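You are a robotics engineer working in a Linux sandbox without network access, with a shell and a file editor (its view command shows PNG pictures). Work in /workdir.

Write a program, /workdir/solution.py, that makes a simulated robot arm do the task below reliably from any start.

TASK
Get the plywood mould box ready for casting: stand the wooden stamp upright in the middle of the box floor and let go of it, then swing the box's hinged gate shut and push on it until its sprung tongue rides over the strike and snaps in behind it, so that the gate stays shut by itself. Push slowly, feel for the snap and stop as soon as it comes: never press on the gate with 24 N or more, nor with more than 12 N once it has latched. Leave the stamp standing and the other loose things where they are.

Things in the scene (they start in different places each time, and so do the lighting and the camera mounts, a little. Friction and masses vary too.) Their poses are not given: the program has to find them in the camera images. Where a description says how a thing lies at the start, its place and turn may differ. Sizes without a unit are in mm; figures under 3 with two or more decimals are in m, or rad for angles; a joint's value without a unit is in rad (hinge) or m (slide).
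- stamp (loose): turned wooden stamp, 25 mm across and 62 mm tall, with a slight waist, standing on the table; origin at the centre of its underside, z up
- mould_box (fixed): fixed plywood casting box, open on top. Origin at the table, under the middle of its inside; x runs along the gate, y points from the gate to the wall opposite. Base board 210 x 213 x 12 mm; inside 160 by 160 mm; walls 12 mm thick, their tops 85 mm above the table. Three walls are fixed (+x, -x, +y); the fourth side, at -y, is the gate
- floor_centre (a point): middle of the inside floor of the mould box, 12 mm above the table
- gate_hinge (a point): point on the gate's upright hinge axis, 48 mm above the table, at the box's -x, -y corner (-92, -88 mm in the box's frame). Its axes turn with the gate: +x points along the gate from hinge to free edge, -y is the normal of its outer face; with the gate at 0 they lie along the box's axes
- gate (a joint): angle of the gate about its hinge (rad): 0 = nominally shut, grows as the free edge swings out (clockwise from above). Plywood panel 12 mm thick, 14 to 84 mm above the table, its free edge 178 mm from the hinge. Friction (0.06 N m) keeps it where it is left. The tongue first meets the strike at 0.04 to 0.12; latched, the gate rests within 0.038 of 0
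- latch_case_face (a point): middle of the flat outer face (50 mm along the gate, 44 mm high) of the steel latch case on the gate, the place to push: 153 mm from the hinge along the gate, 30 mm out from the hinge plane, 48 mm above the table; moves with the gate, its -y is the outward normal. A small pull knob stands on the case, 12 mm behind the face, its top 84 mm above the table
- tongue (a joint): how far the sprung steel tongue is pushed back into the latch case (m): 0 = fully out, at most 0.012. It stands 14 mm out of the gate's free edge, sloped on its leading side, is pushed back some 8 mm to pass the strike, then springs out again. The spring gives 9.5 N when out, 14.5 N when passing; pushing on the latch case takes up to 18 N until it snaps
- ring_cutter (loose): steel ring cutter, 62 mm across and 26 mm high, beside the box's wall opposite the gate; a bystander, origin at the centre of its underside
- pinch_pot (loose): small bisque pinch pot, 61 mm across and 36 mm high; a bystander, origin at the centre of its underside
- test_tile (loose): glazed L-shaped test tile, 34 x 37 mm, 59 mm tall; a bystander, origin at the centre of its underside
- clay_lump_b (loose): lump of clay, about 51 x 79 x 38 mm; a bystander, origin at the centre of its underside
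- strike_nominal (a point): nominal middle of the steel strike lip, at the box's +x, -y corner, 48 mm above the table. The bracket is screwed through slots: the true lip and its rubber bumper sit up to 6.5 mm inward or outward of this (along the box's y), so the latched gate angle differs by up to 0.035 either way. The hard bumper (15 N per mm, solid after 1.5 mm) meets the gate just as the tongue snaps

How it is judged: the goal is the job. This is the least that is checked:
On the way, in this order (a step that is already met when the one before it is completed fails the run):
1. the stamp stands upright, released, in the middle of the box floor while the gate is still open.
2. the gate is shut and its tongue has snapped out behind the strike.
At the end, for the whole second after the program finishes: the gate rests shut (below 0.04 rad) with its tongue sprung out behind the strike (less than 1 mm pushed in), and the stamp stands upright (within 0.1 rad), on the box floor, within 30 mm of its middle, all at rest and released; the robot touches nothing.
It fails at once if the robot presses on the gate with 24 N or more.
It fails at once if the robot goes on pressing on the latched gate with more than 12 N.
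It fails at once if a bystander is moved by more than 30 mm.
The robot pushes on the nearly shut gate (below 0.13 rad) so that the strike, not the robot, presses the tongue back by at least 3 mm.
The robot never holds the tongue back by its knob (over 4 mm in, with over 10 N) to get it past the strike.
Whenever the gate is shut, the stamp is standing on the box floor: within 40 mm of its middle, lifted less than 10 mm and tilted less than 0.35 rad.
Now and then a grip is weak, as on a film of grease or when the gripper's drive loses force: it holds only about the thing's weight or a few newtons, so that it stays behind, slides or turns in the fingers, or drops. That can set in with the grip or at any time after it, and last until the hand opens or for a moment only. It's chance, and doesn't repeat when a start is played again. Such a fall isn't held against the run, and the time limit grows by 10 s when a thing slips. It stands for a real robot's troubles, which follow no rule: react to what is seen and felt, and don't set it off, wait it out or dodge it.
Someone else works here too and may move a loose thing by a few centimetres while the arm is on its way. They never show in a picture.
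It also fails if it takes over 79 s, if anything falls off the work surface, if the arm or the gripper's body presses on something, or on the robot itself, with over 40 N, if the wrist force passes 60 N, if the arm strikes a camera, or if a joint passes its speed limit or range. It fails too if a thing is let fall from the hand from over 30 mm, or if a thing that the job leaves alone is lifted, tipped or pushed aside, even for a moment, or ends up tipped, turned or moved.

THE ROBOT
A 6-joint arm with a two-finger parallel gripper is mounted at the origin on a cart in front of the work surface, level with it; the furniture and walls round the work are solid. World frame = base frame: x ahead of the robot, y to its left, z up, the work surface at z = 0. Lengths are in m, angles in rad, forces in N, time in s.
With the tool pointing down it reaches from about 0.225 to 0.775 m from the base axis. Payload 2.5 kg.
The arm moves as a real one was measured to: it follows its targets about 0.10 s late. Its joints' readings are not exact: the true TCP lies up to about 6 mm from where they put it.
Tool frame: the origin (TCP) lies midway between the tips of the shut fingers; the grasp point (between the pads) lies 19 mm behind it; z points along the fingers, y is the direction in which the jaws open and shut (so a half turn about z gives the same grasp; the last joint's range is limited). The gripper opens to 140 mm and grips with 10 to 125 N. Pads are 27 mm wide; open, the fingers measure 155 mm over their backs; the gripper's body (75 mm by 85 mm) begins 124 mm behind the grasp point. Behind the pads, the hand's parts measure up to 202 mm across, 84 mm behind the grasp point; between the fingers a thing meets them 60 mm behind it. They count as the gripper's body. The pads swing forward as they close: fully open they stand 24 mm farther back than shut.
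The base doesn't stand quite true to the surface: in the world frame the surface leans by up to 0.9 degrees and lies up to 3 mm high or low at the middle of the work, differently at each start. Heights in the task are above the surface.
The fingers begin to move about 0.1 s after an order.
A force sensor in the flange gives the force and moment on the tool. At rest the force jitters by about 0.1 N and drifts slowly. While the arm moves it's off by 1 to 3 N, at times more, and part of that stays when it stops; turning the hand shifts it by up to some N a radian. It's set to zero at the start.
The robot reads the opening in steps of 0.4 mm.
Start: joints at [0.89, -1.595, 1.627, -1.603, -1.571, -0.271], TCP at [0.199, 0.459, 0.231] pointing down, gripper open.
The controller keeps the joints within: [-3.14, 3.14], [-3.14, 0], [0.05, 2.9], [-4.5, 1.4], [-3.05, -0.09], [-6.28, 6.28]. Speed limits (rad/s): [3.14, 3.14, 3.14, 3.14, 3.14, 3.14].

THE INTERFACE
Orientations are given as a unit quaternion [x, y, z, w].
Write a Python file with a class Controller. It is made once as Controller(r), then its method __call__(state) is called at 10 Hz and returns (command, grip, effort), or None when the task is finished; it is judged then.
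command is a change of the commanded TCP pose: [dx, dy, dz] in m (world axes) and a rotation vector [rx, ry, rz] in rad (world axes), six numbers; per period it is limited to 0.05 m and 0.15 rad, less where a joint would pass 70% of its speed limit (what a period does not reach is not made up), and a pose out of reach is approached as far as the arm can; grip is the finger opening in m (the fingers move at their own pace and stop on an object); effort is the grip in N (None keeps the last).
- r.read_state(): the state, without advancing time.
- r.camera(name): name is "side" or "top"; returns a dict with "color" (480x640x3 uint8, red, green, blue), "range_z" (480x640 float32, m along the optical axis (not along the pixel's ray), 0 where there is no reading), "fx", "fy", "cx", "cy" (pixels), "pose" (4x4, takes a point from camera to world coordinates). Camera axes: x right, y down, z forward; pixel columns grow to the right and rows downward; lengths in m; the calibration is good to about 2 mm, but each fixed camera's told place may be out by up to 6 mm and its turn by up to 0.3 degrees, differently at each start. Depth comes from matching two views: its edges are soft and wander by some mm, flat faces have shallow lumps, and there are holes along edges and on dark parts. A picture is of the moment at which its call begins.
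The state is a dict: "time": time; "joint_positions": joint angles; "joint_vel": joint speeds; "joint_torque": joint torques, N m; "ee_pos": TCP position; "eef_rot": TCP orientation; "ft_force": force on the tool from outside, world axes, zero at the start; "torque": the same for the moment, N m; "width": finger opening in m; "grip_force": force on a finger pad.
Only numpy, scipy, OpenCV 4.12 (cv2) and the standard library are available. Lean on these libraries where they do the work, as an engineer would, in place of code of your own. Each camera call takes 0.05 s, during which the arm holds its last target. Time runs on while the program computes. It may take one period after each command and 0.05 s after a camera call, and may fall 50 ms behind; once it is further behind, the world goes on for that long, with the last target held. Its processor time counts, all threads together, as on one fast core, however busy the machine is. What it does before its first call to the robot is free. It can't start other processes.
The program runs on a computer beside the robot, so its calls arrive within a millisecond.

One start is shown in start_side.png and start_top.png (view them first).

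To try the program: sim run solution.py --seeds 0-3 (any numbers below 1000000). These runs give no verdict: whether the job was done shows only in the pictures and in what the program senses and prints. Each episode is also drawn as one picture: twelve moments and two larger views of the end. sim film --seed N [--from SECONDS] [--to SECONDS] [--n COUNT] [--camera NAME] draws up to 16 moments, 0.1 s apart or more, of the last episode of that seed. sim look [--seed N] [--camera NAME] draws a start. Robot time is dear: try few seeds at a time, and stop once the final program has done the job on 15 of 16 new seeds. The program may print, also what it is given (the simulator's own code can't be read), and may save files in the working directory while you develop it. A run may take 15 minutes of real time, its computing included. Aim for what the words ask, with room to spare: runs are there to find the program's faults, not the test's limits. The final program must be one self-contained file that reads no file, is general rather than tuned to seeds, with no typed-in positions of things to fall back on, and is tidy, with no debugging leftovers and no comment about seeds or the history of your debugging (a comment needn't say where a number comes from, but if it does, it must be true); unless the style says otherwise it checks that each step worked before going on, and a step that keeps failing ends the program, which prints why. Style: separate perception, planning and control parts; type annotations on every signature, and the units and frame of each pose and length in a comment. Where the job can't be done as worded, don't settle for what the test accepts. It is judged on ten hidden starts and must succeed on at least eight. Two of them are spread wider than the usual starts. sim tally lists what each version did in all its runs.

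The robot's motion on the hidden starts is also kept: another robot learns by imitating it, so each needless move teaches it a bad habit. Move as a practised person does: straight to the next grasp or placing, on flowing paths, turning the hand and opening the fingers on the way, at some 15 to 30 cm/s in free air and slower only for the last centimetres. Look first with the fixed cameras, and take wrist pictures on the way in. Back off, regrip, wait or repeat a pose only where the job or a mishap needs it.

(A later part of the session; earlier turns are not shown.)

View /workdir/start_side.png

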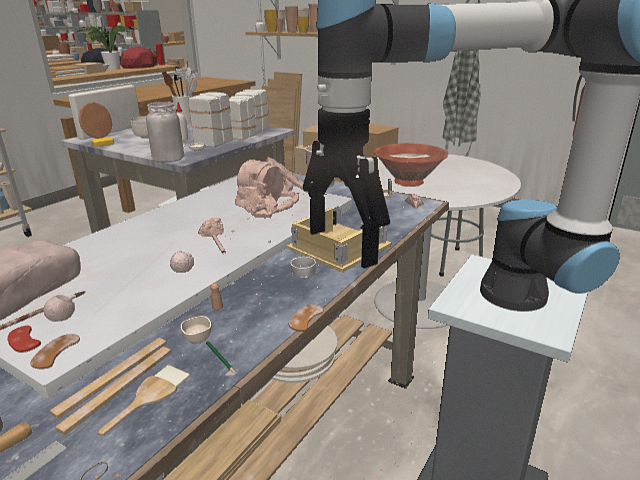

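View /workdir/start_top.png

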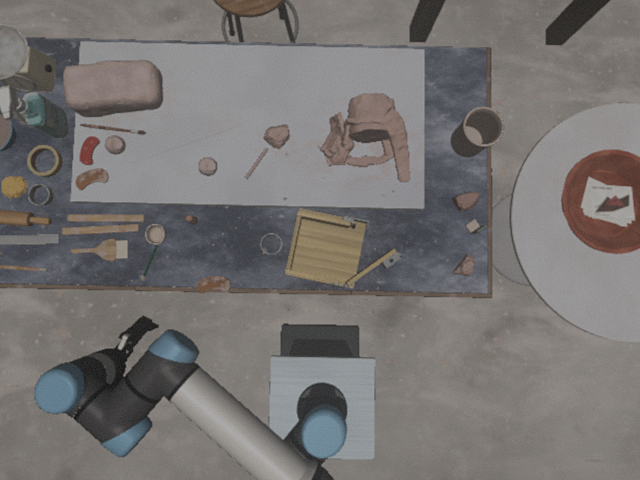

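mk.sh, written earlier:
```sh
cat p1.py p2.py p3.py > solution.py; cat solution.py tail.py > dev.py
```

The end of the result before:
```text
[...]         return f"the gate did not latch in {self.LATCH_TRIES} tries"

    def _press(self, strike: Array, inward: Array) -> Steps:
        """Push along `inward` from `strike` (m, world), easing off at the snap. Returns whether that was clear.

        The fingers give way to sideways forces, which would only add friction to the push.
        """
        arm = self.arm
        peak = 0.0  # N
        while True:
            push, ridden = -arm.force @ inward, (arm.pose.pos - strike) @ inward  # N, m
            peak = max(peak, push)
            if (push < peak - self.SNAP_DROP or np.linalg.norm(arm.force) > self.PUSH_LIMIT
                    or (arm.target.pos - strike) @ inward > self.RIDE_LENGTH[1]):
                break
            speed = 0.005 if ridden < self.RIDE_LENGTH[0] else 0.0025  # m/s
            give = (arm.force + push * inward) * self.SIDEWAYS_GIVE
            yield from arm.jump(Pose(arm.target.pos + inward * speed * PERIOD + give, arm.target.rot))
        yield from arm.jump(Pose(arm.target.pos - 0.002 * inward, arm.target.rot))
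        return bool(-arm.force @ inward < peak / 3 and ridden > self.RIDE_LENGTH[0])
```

```bash
cd /workdir && cat p1.py
```

```bash
cd /workdir && cat p2.py
```

```bash
cd /workdir && cat p3.py; cat tail.py; cat mk.sh; cat ed.py; sim tally
```

```text
"""Stand the stamp in the mould box, swing the gate shut and latch it by feel.

Units are m, rad, N and s throughout; image positions are in pixels (column, row).
Frames:
  world  the robot's base frame; both cameras are shifted to agree with the arm's own readings
  box    origin on the table under the middle of the box, x along the shut gate, y away from it
  gate   origin on the hinge axis, x towards the free edge, -y the outward normal
  tool   origin at the TCP, z along the fingers, y along the jaws' travel
A "height" is measured from the table's surface, not from world z = 0.
"""
from __future__ import annotations

from collections import deque
from collections.abc import Callable, Generator, Iterable, Iterator, Sequence
from copy import copy
from dataclasses import dataclass, replace
from functools import cache, cached_property
from itertools import product
from typing import Any

import cv2
import numpy as np
from numpy.typing import ArrayLike, NDArray
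from scipy.optimize import least_squares
from scipy.spatial.transform import Rotation, Slerp

Array = NDArray[np.floating]
State = dict[str, Any]
Command = tuple[Array, float, float]  # TCP step (m, rad; world axes), opening (m), grip effort (N)
Steps = Generator[Command, None, Any]

UP = np.array([0.0, 0.0, 1.0])  # world
PERIOD = 0.1  # s
REACH = (0.225, 0.775)  # m from the base axis

# The stamp (m). Its outline is given as (distance from the underside, radius).
STAMP_HEIGHT = 0.062
STAMP_RADIUS = 0.0125
STAMP_BODY = ((0.0, 0.0125), (0.025, 0.0115), (0.045, 0.0085))
STAMP_HEAD = ((0.045, 0.0085), (0.055, 0.010), (0.060, 0.007), (0.062, 0.002))
STAMP_DROOP = 0.045  # rad, slope of its axis when it lies on foot and head
LYING_HEIGHT = STAMP_RADIUS - STAMP_DROOP * STAMP_HEIGHT / 2  # of its middle, when it lies

# The box (m, box frame) and its gate (m, gate frame).
FLOOR_HEIGHT = 0.012
WALL_HEIGHT = 0.085
WALL_THICKNESS = 0.012
WALL_MIDDLE = 0.086  # from the box's middle to the middle of a wall
BOARD_MIDDLE = np.array([0.002, -0.009])
BOARD_HALF = np.array([0.105, 0.1065])
HINGE = np.array([-0.092, -0.088])
GATE_LENGTH = 0.178
LATCH_FACE = np.array([0.153, -0.030])
STRIKE_MET = (0.04, 0.12)  # rad, gate angles between which the tongue first meets the strike

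# The ring cutter (m).
RING_RADIUS = 0.031
RING_HEIGHT = 0.026

# The hand (m, tool frame).
PAD_HALF_WIDTH = 0.0135
PAD_THICKNESS = 0.0075
WRIST_BEHIND_TCP = 0.344


class TaskFailure(Exception):
    """A step cannot be done; the message says why."""


def turn_2d(angle: float) -> Array:
    """2x2 matrix of an anticlockwise turn by `angle` (rad)."""
    return np.array([[np.cos(angle), -np.sin(angle)], [np.sin(angle), np.cos(angle)]])


def unit(vector: Array) -> Array:
    """`vector` scaled to length 1."""
    return vector / np.linalg.norm(vector)


def pad_setback(opening: float) -> float:
    """How far (m) the fingertips stand behind the TCP at `opening` (m); they swing on 0.1 m links."""
    return 0.1 * (0.9988 - float(np.sqrt(1.0 - (opening / 0.2 - 0.049) ** 2)))


@dataclass(frozen=True)
class Pose:
    """A pose of the TCP."""

    pos: Array  # m, world
    rot: Rotation  # tool to world

    def to_world(self, points: ArrayLike) -> Array:
        """Tool-frame points (m) in the world frame (m)."""
        return self.rot.apply(points) + self.pos

    def backed_off(self, distance: float) -> Array:
        """World position (m) of the TCP when drawn back `distance` (m) along the fingers."""
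        return self.to_world([0.0, 0.0, -distance])


# --------------------------------------------------------------------------------------------
# Perception
# --------------------------------------------------------------------------------------------


@dataclass(frozen=True)
class Table:
    """The work surface: z = slope . (x, y) + level (m, world)."""

    slope: Array
    level: float

    def height(self, points: Array) -> Array:
        """Height (m) of world points (m)."""
        return points[..., 2] - points[..., :2] @ self.slope - self.level

    def point(self, xy: Array, height: float) -> Array:
        """The world point (m) at `height` (m) over `xy` (m, world)."""
        return np.array([xy[0], xy[1], xy[:2] @ self.slope + self.level + height])

    def hit(self, origin: Array, ray: Array, height: float) -> Array:
        """The world point (m) at which a ray from `origin` (m, world) comes down to `height` (m)."""
        return origin + ray * (height - self.height(origin)) / (ray[2] - ray[:2] @ self.slope)


@dataclass(frozen=True)
class Stamp:
    """Where the stamp is."""

    foot: Array  # m, world: centre of the underside
    axis: Array  # unit vector from foot to head, world

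    @classmethod
    def lying(cls, ground: Array, heading: float, pitch: float = -STAMP_DROOP) -> Stamp:
        """The stamp lying over `ground` (m, world), its head towards `heading` (rad, world).

        With one end propped on something, its head points upward by `pitch` (rad).
        """
        axis = np.array([np.cos(heading) * np.cos(pitch), np.sin(heading) * np.cos(pitch), np.sin(pitch)])
        height = LYING_HEIGHT + abs(np.sin(pitch + STAMP_DROOP)) * 0.45 * STAMP_HEIGHT
        return cls(ground + height * UP - axis * STAMP_HEIGHT / 2, axis)

    @property
    def heading(self) -> float:
        """Where its head points when it lies (rad, world)."""
        return float(np.arctan2(self.axis[1], self.axis[0]))

    @property
    def standing(self) -> bool:
        """Whether it is upright."""
        return bool(self.axis[2] > 0.9)

    @property
    def middle(self) -> Array:
        """The point half way up its axis (m, world)."""
        return self.foot + self.axis * STAMP_HEIGHT / 2

    def solids(self) -> list[Array]:
        """Corner points (m, world) of its two convex parts."""
        across = unit(np.cross(self.axis, [1.0, 0.0, 0.0] if self.standing else UP))
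        angles = np.linspace(0.0, 2 * np.pi, 16, endpoint=False)[:, None]
        ring = np.cos(angles) * across + np.sin(angles) * np.cross(self.axis, across)
        return [np.vstack([self.foot + along * self.axis + radius * ring for along, radius in part])
                for part in (STAMP_BODY, STAMP_HEAD)]


@dataclass(frozen=True)
class Box:
    """Where the mould box is, and how far its gate stands open."""

    centre: Array  # m, world xy
    yaw: float  # rad, of the box's x axis in the world
    gate: float  # rad

    def to_world(self, xy: ArrayLike) -> Array:
        """Box-frame xy (m) as world xy (m)."""
        return np.asarray(xy) @ turn_2d(self.yaw).T + self.centre

    def gate_to_world(self, xy: ArrayLike, angle: float) -> Array:
        """Gate-frame xy (m) as world xy (m), with the gate at `angle` (rad)."""
        return self.to_world(np.asarray(xy) @ turn_2d(-angle).T + HINGE)

    def from_world(self, points: Array) -> Array:
        """World points (m) as box-frame xy (m)."""
        return (points[..., :2] - self.centre) @ turn_2d(self.yaw)

    def over_board(self, points: Array) -> NDArray[np.bool_]:
        """Whether each of the world points (m) lies over the base board."""
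        return (np.abs(self.from_world(points) - BOARD_MIDDLE) < BOARD_HALF).all(axis=-1)

    def board(self, border: float) -> Array:
        """Corners (m, world xy) of the base board, grown by `border` (m)."""
        return self.to_world(BOARD_MIDDLE + (BOARD_HALF + border) * [[-1, -1], [-1, 1], [1, 1], [1, -1]])

    def panels(self) -> Array:
        """Ends (m, world xy) of the middle lines of the three walls and, last, of the gate."""
        w = WALL_MIDDLE
        corners = self.to_world([[-w, -0.075], [-w, w], [w, w], [w, -0.075]])
        gate = self.gate_to_world([[0.0, 0.0], [GATE_LENGTH, 0.0]], self.gate)
        return np.array([corners[0:2], corners[1:3], corners[2:4], gate])

    def panel_distance(self, points: Array) -> Array:
        """Distance (m) of each of the world xy `points` (m) from the nearest panel's middle line."""
        start, end = self.panels().transpose(1, 0, 2)
        span, offset = end - start, points[:, None] - start
        share = np.clip((offset * span).sum(-1) / (span * span).sum(-1), 0.0, 1.0)
        return np.linalg.norm(offset - share[..., None] * span, axis=-1).min(axis=1)


class Picture:
    """One colour and depth picture."""

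    def __init__(self, shot: dict[str, Any], shift: Array) -> None:
        """`shift` (m, world) corrects the camera's told place."""
        self.shot = shot
        self.axes = shot["pose"][:3, :3]  # camera to world
        self.origin = shot["pose"][:3, 3] + shift  # m, world
        self.focal = np.array([shot["fx"], shot["fy"]])  # px
        self.centre = np.array([shot["cx"], shot["cy"]])  # px

    def project(self, points: Array) -> Array:
        """Pixels of world points (m)."""
        local = (points - self.origin) @ self.axes
        return local[..., :2] / local[..., 2:] * self.focal + self.centre

    def ray(self, pixel: Array) -> Array:
        """Unit vector (world) along which `pixel` looks."""
        return unit(self.axes @ np.append((pixel - self.centre) / self.focal, 1.0))

    @cached_property
    def cloud(self) -> Array:
        """World point (m) of every pixel; NaN where there is no depth."""
        depth = cv2.medianBlur(self.shot["range_z"], 3)
        depth[depth == 0] = np.nan
        rows, cols = np.indices(depth.shape, dtype=np.float32)
        local = np.dstack([(cols - float(self.centre[0])) / float(self.focal[0]) * depth,
                           (rows - float(self.centre[1])) / float(self.focal[1]) * depth, depth])
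        return cv2.transform(local, np.column_stack([self.axes, self.origin]))

    @cached_property
    def redness(self) -> Array:
        """A colour ratio, little changed by shading: high on the stamp, low on table and plywood."""
        logs = cv2.log(cv2.GaussianBlur(self.shot["color"].astype(np.float32), (3, 3), 0.7) + 6.0)
        return cv2.transform(logs, np.array([[1.0, -1.5, 0.5]]))

    @cached_property
    def darkness(self) -> Array:
        """Negative log brightness, high on the black fingers."""
        grey = cv2.cvtColor(self.shot["color"], cv2.COLOR_RGB2GRAY).astype(np.float32)
        return -cv2.log(np.minimum(grey, 110.0) + 20.0)

    def mask(self, points: Array, border: int) -> NDArray[np.bool_]:
        """The pixels covered by the hull of world points (m), grown (or shrunk) by `border` (px)."""
        hull = cv2.convexHull(np.rint(self.project(points)).astype(np.int32))
        mask = cv2.fillConvexPoly(np.zeros(self.shot["range_z"].shape, np.uint8), hull, 1)
        return cv2.polylines(mask, [hull], True, int(border > 0), 2 * abs(border) - 1) > 0

    def outline(self, solids: Sequence[Array], covers: Sequence[Array] = ()) -> tuple[Array, Array]:
        """Points (px) and outward normals along the outline of convex solids, except behind covers.

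        Solids and covers are given by their corner points (m, world).
        """
        hulls = [cv2.convexHull(self.project(s).astype(np.float32))[:, 0] for s in (*solids, *covers)]
        points, normals = [], []
        for hull in hulls[:len(solids)]:
            edges = np.roll(hull, -1, axis=0) - hull
            lengths = np.linalg.norm(edges, axis=1)
            ends = np.cumsum(lengths)
            for along in np.arange(0.5, ends[-1], 1.0):
                i = np.searchsorted(ends, along)
                tangent = edges[i] / lengths[i]
                point = hull[i] + edges[i] - tangent * (ends[i] - along)
                normal = np.array([tangent[1], -tangent[0]])
                outside = tuple(map(float, point + 0.5 * normal))
                if all(cv2.pointPolygonTest(other, outside, False) < 0 for other in hulls):
                    points.append(point)
                    normals.append(normal)
        return np.reshape(points, (-1, 2)), np.reshape(normals, (-1, 2))


def match_outline(image: Array, outline: tuple[Array, Array], reach: int) -> tuple[Array, float]:
    """The shift (px, up to `reach`) with most contrast from inside to outside, and that contrast."""
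    points, normals = outline
    best, contrast = np.zeros(2), 0.0
    if len(points) == 0:
        return best, contrast
    for span, step, gaps in ((reach, 1.0, (1.5,)), (1.0, 0.2, (0.7, 1.6))):
        offsets = np.arange(-span, span + step / 2, step)
        shifts = best + np.stack(np.meshgrid(offsets, offsets), axis=-1).reshape(-1, 2)
        scores = np.zeros(len(shifts))
        for gap, sign in product(gaps, (1.0, -1.0)):
            where = shifts[:, None].astype(np.float32) + (points - sign * gap * normals).astype(np.float32)
            samples = cv2.remap(image, where, None, cv2.INTER_LINEAR, borderMode=cv2.BORDER_REPLICATE)
            scores += sign * samples.mean(axis=1) / len(gaps)
        best, contrast = shifts[scores.argmax()], float(scores.max())
    return best, contrast


def table_pixels(picture: Picture, table: Table, band: float) -> NDArray[np.bool_]:
    """Mask of the pixels within reach and within `band` (m) of the table, clear of soft edges."""
    cloud = picture.cloud
    near = (np.abs(table.height(cloud)) < band) & (np.hypot(cloud[..., 0], cloud[..., 1]) < REACH[1])
    return cv2.erode(near.astype(np.uint8), np.ones((5, 5), np.uint8)) > 0


def fit_table(pictures: Sequence[Picture]) -> Table:
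    """The plane of the work surface, each picture counting the same."""
    table = Table(np.zeros(2), 0.0)
    for band in (0.02, 0.012, 0.008):
        clouds = [picture.cloud[table_pixels(picture, table, band)] for picture in pictures]
        if min(map(len, clouds)) < 500:
            raise TaskFailure("the work surface is not in view")
        points = np.vstack([c[np.linspace(0, len(c) - 1, 1500).astype(int)] for c in clouds])
        design = np.column_stack([points[:, :2], np.ones(len(points))])
        plane = least_squares(lambda p: design @ p - points[:, 2], np.zeros(3), lambda p: design.copy(),
                              loss="cauchy", f_scale=0.002).x
        table = Table(plane[:2], float(plane[2]))
    return table


class HeightMap:
    """Heights (m) of whatever stands on the table, on a grid over the arm's reach."""

    CELL = 0.003  # m
    CORNER = np.array([0.0, -0.9])  # m, world xy of cell (0, 0)
    SHAPE = (600, 320)  # rows along y, columns along x

    def __init__(self, picture: Picture, table: Table, ceiling: float) -> None:
        """Map a picture from above; all that is higher than `ceiling` (m) is the arm and is left out."""
        heights = table.height(picture.cloud).astype(np.float32)
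        arm = cv2.dilate((heights > ceiling).astype(np.uint8), np.ones((11, 11), np.uint8)) > 0
        usable = (heights > -0.02) & ~arm
        cols, rows = self.cells(picture.cloud[usable]).T
        grid = np.zeros(self.SHAPE, np.float32)
        np.maximum.at(grid, (rows, cols), heights[usable])
        self.grid = cv2.morphologyEx(grid, cv2.MORPH_CLOSE, np.ones((3, 3), np.uint8))

    @classmethod
    def cells(cls, points: Array) -> NDArray[np.int32]:
        """(column, row) of world points (m)."""
        cells = np.rint((points[..., :2] - cls.CORNER) / cls.CELL).astype(np.int32)
        return np.clip(cells, 0, np.array(cls.SHAPE[::-1], np.int32) - 1)


def fit_box(heights: HeightMap) -> Box:
    """Find the three walls and the gate among the things of about their height."""
    tall = ((heights.grid > 0.055) & (heights.grid < 0.1)).astype(np.float32)
    coarse = cv2.resize(tall, None, fx=0.5, fy=0.5, interpolation=cv2.INTER_AREA)
    cell, half = 2 * heights.CELL, 24  # m, cells
    best, box = 0.0, None
    for yaw in np.radians(np.arange(-180, 180, 6)):
        walls = np.rint(Box(np.zeros(2), yaw, 0.0).panels()[:3] / cell).astype(np.int32) + half
        template = cv2.polylines(np.zeros((2 * half + 1,) * 2, np.float32), list(walls), False, 1.0, 2)
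        template = template - cv2.GaussianBlur(template, (0, 0), 3.0)
        _, score, _, corner = cv2.minMaxLoc(cv2.matchTemplate(coarse, template, cv2.TM_CCORR))
        if score > best:
            best, box = score, Box(heights.CORNER + (np.add(corner, half) + 0.25) * cell, yaw, 0.0)
    if box is None:
        raise TaskFailure("the mould box is not in view")

    def cover(ends: Array) -> float:
        """Share of the line between two world xy points (m) that is tall."""
        cols, rows = heights.cells(np.linspace(*ends, 40)).T
        return float(cv2.blur(tall, (3, 3))[rows, cols].mean())

    box = max((replace(box, gate=angle) for angle in np.arange(0.0, 2.2, 0.03)),
              key=lambda b: cover(b.panels()[3]))
    points = np.argwhere(tall > 0)[:, ::-1] * heights.CELL + heights.CORNER
    for hardware in (box.gate_to_world([LATCH_FACE[0], 0.0], box.gate), box.to_world([WALL_MIDDLE, -0.08])):
        points = points[np.linalg.norm(points - hardware, axis=1) > 0.035]
    points = points[box.panel_distance(points) < 0.02]
    params = least_squares(lambda p: Box(p[:2], *p[2:]).panel_distance(points), [*box.centre, box.yaw, box.gate],
                           loss="soft_l1", f_scale=0.006, x_scale=[1, 1, 8, 8]).x
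    box = Box(params[:2], *params[2:])
    if min(cover(ends) for ends in box.panels()) < 0.4:
        raise TaskFailure("no box with three walls and a gate was found")
    return box


def find_ring(top: Picture, table: Table, box: Box) -> Array:
    """World xy (m) of the ring cutter, a bright circle behind the box that is too thin to show in depth."""
    corners = np.array([table.point(xy, RING_HEIGHT) for xy in box.to_world(list(product((-0.1, 0.1), (0.13, 0.23))))])
    radius = top.focal[0] * RING_RADIUS / (top.origin[2] - corners[0, 2])  # px
    off_circle = np.hypot(*np.mgrid[-15:16, -15:16]) - radius
    kernel = (1.0 - off_circle ** 2) * np.exp(-off_circle ** 2 / 2.0)
    grey = cv2.cvtColor(top.shot["color"], cv2.COLOR_RGB2GRAY)
    ridge = cv2.filter2D(grey, cv2.CV_32F, kernel - kernel.mean())
    pixel = cv2.minMaxLoc(ridge, top.mask(corners, 1).astype(np.uint8))[3]
    return table.hit(top.origin, top.ray(np.array(pixel)), RING_HEIGHT)[:2]


def sight_pads(picture: Picture, hand: Pose, opening: float) -> list[tuple[Array, Array]]:
    """For each finger pad in view: where the arm puts its tip (m, world), and the ray it is seen on."""
    tip, inner = -pad_setback(opening), opening / 2  # m, tool
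    sightings = []
    for side in (1.0, -1.0):
        section = ((inner, tip), (inner + 0.0035, tip), (inner, tip - 0.05), (inner + PAD_THICKNESS, tip - 0.05))
        pad = hand.to_world([[x, side * y, z] for x in (-0.014, 0.014) for y, z in section])
        linkage = hand.to_world(list(product((-0.02, 0.02), (side * (inner - 0.005), side * (inner + 0.03)),
                                             (tip - 0.048, tip - 0.12))))
        point = hand.to_world([0.0, side * inner, tip])
        pixel = picture.project(point)
        col, row = np.rint(pixel).astype(int)
        window = picture.shot["range_z"][max(row - 6, 0):row + 7, max(col - 6, 0):col + 7]
        hidden = (window > 0) & (window < (point - picture.origin) @ picture.axes[:, 2] - 0.1)
        if window.size == 0 or hidden.mean() > 0.5:
            continue
        shift, contrast = match_outline(picture.darkness, picture.outline([pad], [linkage]), 12)
        if contrast > 0.3:
            sightings.append((point, picture.ray(pixel + shift)))
    return sightings


def camera_shifts(pictures: dict[str, Picture], feet: dict[str, Array], hand: Pose,
                  opening: float) -> dict[str, Array]:
    """Shifts (m, world) that make both cameras agree with the arm on the pads, and on the stamp's foot."""
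    pad_error, foot_error, mount_error = 0.001, 0.002, 0.008  # m
    pick = dict(zip(pictures, np.split(np.eye(6), 2)))
    rows = [np.eye(6) / mount_error, (pick["top"] - pick["side"]) / foot_error]
    values = [np.zeros(6), (feet["side"] - feet["top"]) / foot_error]
    for name, picture in pictures.items():
        for point, ray in sight_pads(picture, hand, opening):
            across = (np.eye(3) - np.outer(ray, ray)) / pad_error
            rows.append(across @ pick[name])
            values.append(across @ (point - picture.origin))
    shifts = np.linalg.lstsq(np.vstack(rows), np.concatenate(values), rcond=None)[0]
    return {name: pick[name] @ shifts for name in pictures}


@dataclass(frozen=True)
class WoodFilter:
    """Marks the pixels whose redness has risen from the background's towards the stamp's."""

    wood: float  # redness of the stamp
    background: Array | float  # redness without it, per pixel or overall

    @classmethod
    def expected(cls, picture: Picture, table: Table) -> WoodFilter:
        """For a first look: the stamp is redder than the table by about a known amount."""
        bare = float(np.median(picture.redness[table_pixels(picture, table, 0.008)]))
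        return cls(bare + 0.12, bare)

    @classmethod
    def learnt(cls, picture: Picture, table: Table, stamp: Stamp) -> WoodFilter:
        """From a picture with `stamp` in it: all else is background, but for what the arm hides."""
        points = np.vstack(stamp.solids())
        arm = (table.height(picture.cloud) > 0.15).astype(np.uint8)
        hidden = picture.mask(points, 3) | (cv2.dilate(arm, np.ones((7, 7), np.uint8)) > 0)
        background = np.where(hidden, cls.expected(picture, table).background + 0.02, picture.redness)
        return cls(float(np.median(picture.redness[picture.mask(points, -1)])), background)

    def __call__(self, picture: Picture) -> Array:
        """Per pixel, 0 for background up to 1 for the stamp's wood."""
        rise = (picture.redness - self.background) / np.maximum(0.85 * (self.wood - self.background), 0.05)
        return np.clip(rise, 0.0, 1.0).astype(np.float32)


class Perception:
    """What the two fixed cameras tell of the table, the box and the stamp."""

    GOOD_MATCH = 0.45  # outline contrast; 1 for a perfect picture

    def __init__(self, camera: Callable[[str], dict[str, Any]], hand: Pose, opening: float) -> None:
        """Survey the scene, with the hand at rest, at `opening` (m) and clear of the table."""
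        self.camera = camera
        told = {name: Picture(camera(name), np.zeros(3)) for name in ("top", "side")}
        tables = {name: fit_table([picture]) for name, picture in told.items()}
        wood = {name: WoodFilter.expected(picture, tables[name])(picture) for name, picture in told.items()}

        feet = {"top": self._first_sight(told["top"], wood["top"], tables["top"]).foot}
        guess = Stamp(tables["side"].point(feet["top"], 0.0), UP)
        stamp, contrast = self._fit(told["side"], wood["side"], tables["side"], guess, 14)
        self.seen_from_side = contrast > self.GOOD_MATCH
        feet["side"] = (stamp if self.seen_from_side else guess).foot

        self.shifts = camera_shifts(told, feet, hand, opening)
        pictures = {name: Picture(told[name].shot, self.shifts[name]) for name in told}
        self.table = fit_table(list(pictures.values()))
        foot = np.mean([feet[name] + self.shifts[name] for name in told], axis=0)
        self.stamp = Stamp(self.table.point(foot, 0.0), UP)
        self.mapped_stamp = self.stamp  # where the height map shows it
        self.heights = HeightMap(pictures["top"], self.table, self.table.height(hand.pos))
        self.box = fit_box(self.heights)
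        self.ring = find_ring(pictures["top"], self.table, self.box)  # m, world xy
        self.filters = {name: WoodFilter.learnt(picture, self.table, self.stamp) for name, picture in pictures.items()}

    @property
    def can_follow(self) -> bool:
        """Whether the stamp was last known to stand in plain view of the side camera."""
        return self.seen_from_side and self.stamp.standing and not self.box.over_board(self.stamp.foot)

    def follow_stamp(self) -> bool:
        """Look for the standing stamp from the side, near its last place; False if it is not there."""
        picture = self._take("side")
        stamp, contrast = self._fit(picture, self.filters["side"](picture), self.table, self.stamp, 36)
        self.seen_from_side = contrast > self.GOOD_MATCH
        if self.seen_from_side:
            self.stamp = stamp
        return self.seen_from_side

    def find_stamp(self) -> bool:
        """Look for the stamp anywhere, standing or lying, from above; False if it is not in full view."""
        top = self._take("top")
        wood = self.filters["top"](top)
        fits = [self._fit(top, wood, self.table, guess, 4)
                for blob in self._blobs(top, wood > 0.6, self.table) for guess in self._resting_poses(*blob)]
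        stamp, contrast = max(fits, key=lambda fit: fit[1], default=(None, 0.0))
        if contrast > self.GOOD_MATCH:
            self.stamp = stamp if stamp.standing else self._refine_lying(top, wood, stamp)
        return contrast > self.GOOD_MATCH

    def _take(self, name: str) -> Picture:
        """A new picture from the camera `name`."""
        return Picture(self.camera(name), self.shifts[name])

    def _first_sight(self, top: Picture, wood: Array, table: Table) -> Stamp:
        """The stamp standing on the table, in the top picture."""
        heights = np.nan_to_num(table.height(top.cloud)).clip(0.0, None).astype(np.float32)
        slender = cv2.morphologyEx(heights, cv2.MORPH_TOPHAT, np.ones((15, 15), np.uint8)) > 0.02
        fits = [self._fit(top, wood, table, Stamp(table.point(xy, 0.0), UP), 5)
                for xy, support, peak in self._blobs(top, slender & (wood > 0.4), table)
                if support < 0.02 and 0.03 < peak < 0.08]
        stamp, contrast = max(fits, key=lambda fit: fit[1], default=(None, 0.0))
        if contrast < self.GOOD_MATCH:
            raise TaskFailure("the stamp is not in view")
        return stamp

    def _resting_poses(self, xy: Array, support: float, peak: float) -> Iterator[Stamp]:
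        """Ways the stamp could rest at world `xy` (m), seen to rise from height `support` to `peak` (m)."""
        if self.box.over_board(xy):
            support = FLOOR_HEIGHT
        elif support < 0.02:
            support = 0.0
        if peak > support + 0.03:
            yield Stamp(self.table.point(xy, support), UP)
        for heading in np.radians(np.arange(0, 180, 15)):
            yield Stamp.lying(self.table.point(xy, support), heading)

    def _refine_lying(self, top: Picture, wood: Array, rough: Stamp) -> Stamp:
        """Refine the lying stamp with both cameras: its heading, which end is the head, and any pitch."""
        side = self._take("side")
        side_wood = self.filters["side"](side)
        ground = rough.middle - LYING_HEIGHT * UP
        fits = []
        for flip, turn, pitch in product((0.0, np.pi), np.radians(np.arange(-10, 11, 4)),
                                         np.radians([0, 12, -12, 24, -24, 34, -34])):
            guess = Stamp.lying(ground, rough.heading + flip + turn, pitch - STAMP_DROOP)
            stamp, contrast = self._fit(top, wood, self.table, guess, 3)
            fits.append((stamp, contrast + self._fit(side, side_wood, self.table, stamp, 1)[1] - 0.05 * bool(pitch)))
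        return max(fits, key=lambda fit: fit[1])[0]

    @staticmethod
    def _blobs(top: Picture, mask: NDArray[np.bool_], table: Table) -> Iterator[tuple[Array, float, float]]:
        """Stamp-sized patches of `mask` in reach and not beside the arm: world xy, height around, own height (m)."""
        patches = cv2.morphologyEx(mask.astype(np.uint8), cv2.MORPH_OPEN, np.ones((3, 3), np.uint8))
        _, labels, stats, centroids = cv2.connectedComponentsWithStats(patches)
        for label in np.flatnonzero((stats[:, cv2.CC_STAT_AREA] > 12) & (stats[:, cv2.CC_STAT_AREA] < 260)):
            left, upper, width, depth, _ = stats[label]
            window = np.s_[max(upper - 6, 0):upper + depth + 6, max(left - 6, 0):left + width + 6]
            heights = table.height(top.cloud[window])
            inside, valid = labels[window] == label, np.isfinite(heights)
            if not (inside & valid).any() or not (~inside & valid).any() or (heights > 0.11).any():
                continue
            support, peak = np.percentile(heights[~inside & valid], 30), np.percentile(heights[inside & valid], 95)
            xy = table.hit(top.origin, top.ray(centroids[label]), (support + peak) / 2)[:2]
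            if support > -0.02 and peak > support + 0.008 and REACH[0] < np.linalg.norm(xy) < REACH[1]:
                yield xy, float(support), float(peak)

    @staticmethod
    def _fit(picture: Picture, wood: Array, table: Table, guess: Stamp, reach: int) -> tuple[Stamp, float]:
        """Slide `guess` at its height, by up to `reach` (px), onto the wood; also gives the contrast."""
        shift, contrast = match_outline(wood, picture.outline(guess.solids()), reach)
        ray = picture.ray(picture.project(guess.middle) + shift)
        middle = table.hit(picture.origin, ray, table.height(guess.middle))
        return replace(guess, foot=guess.foot + middle - guess.middle), contrast
```

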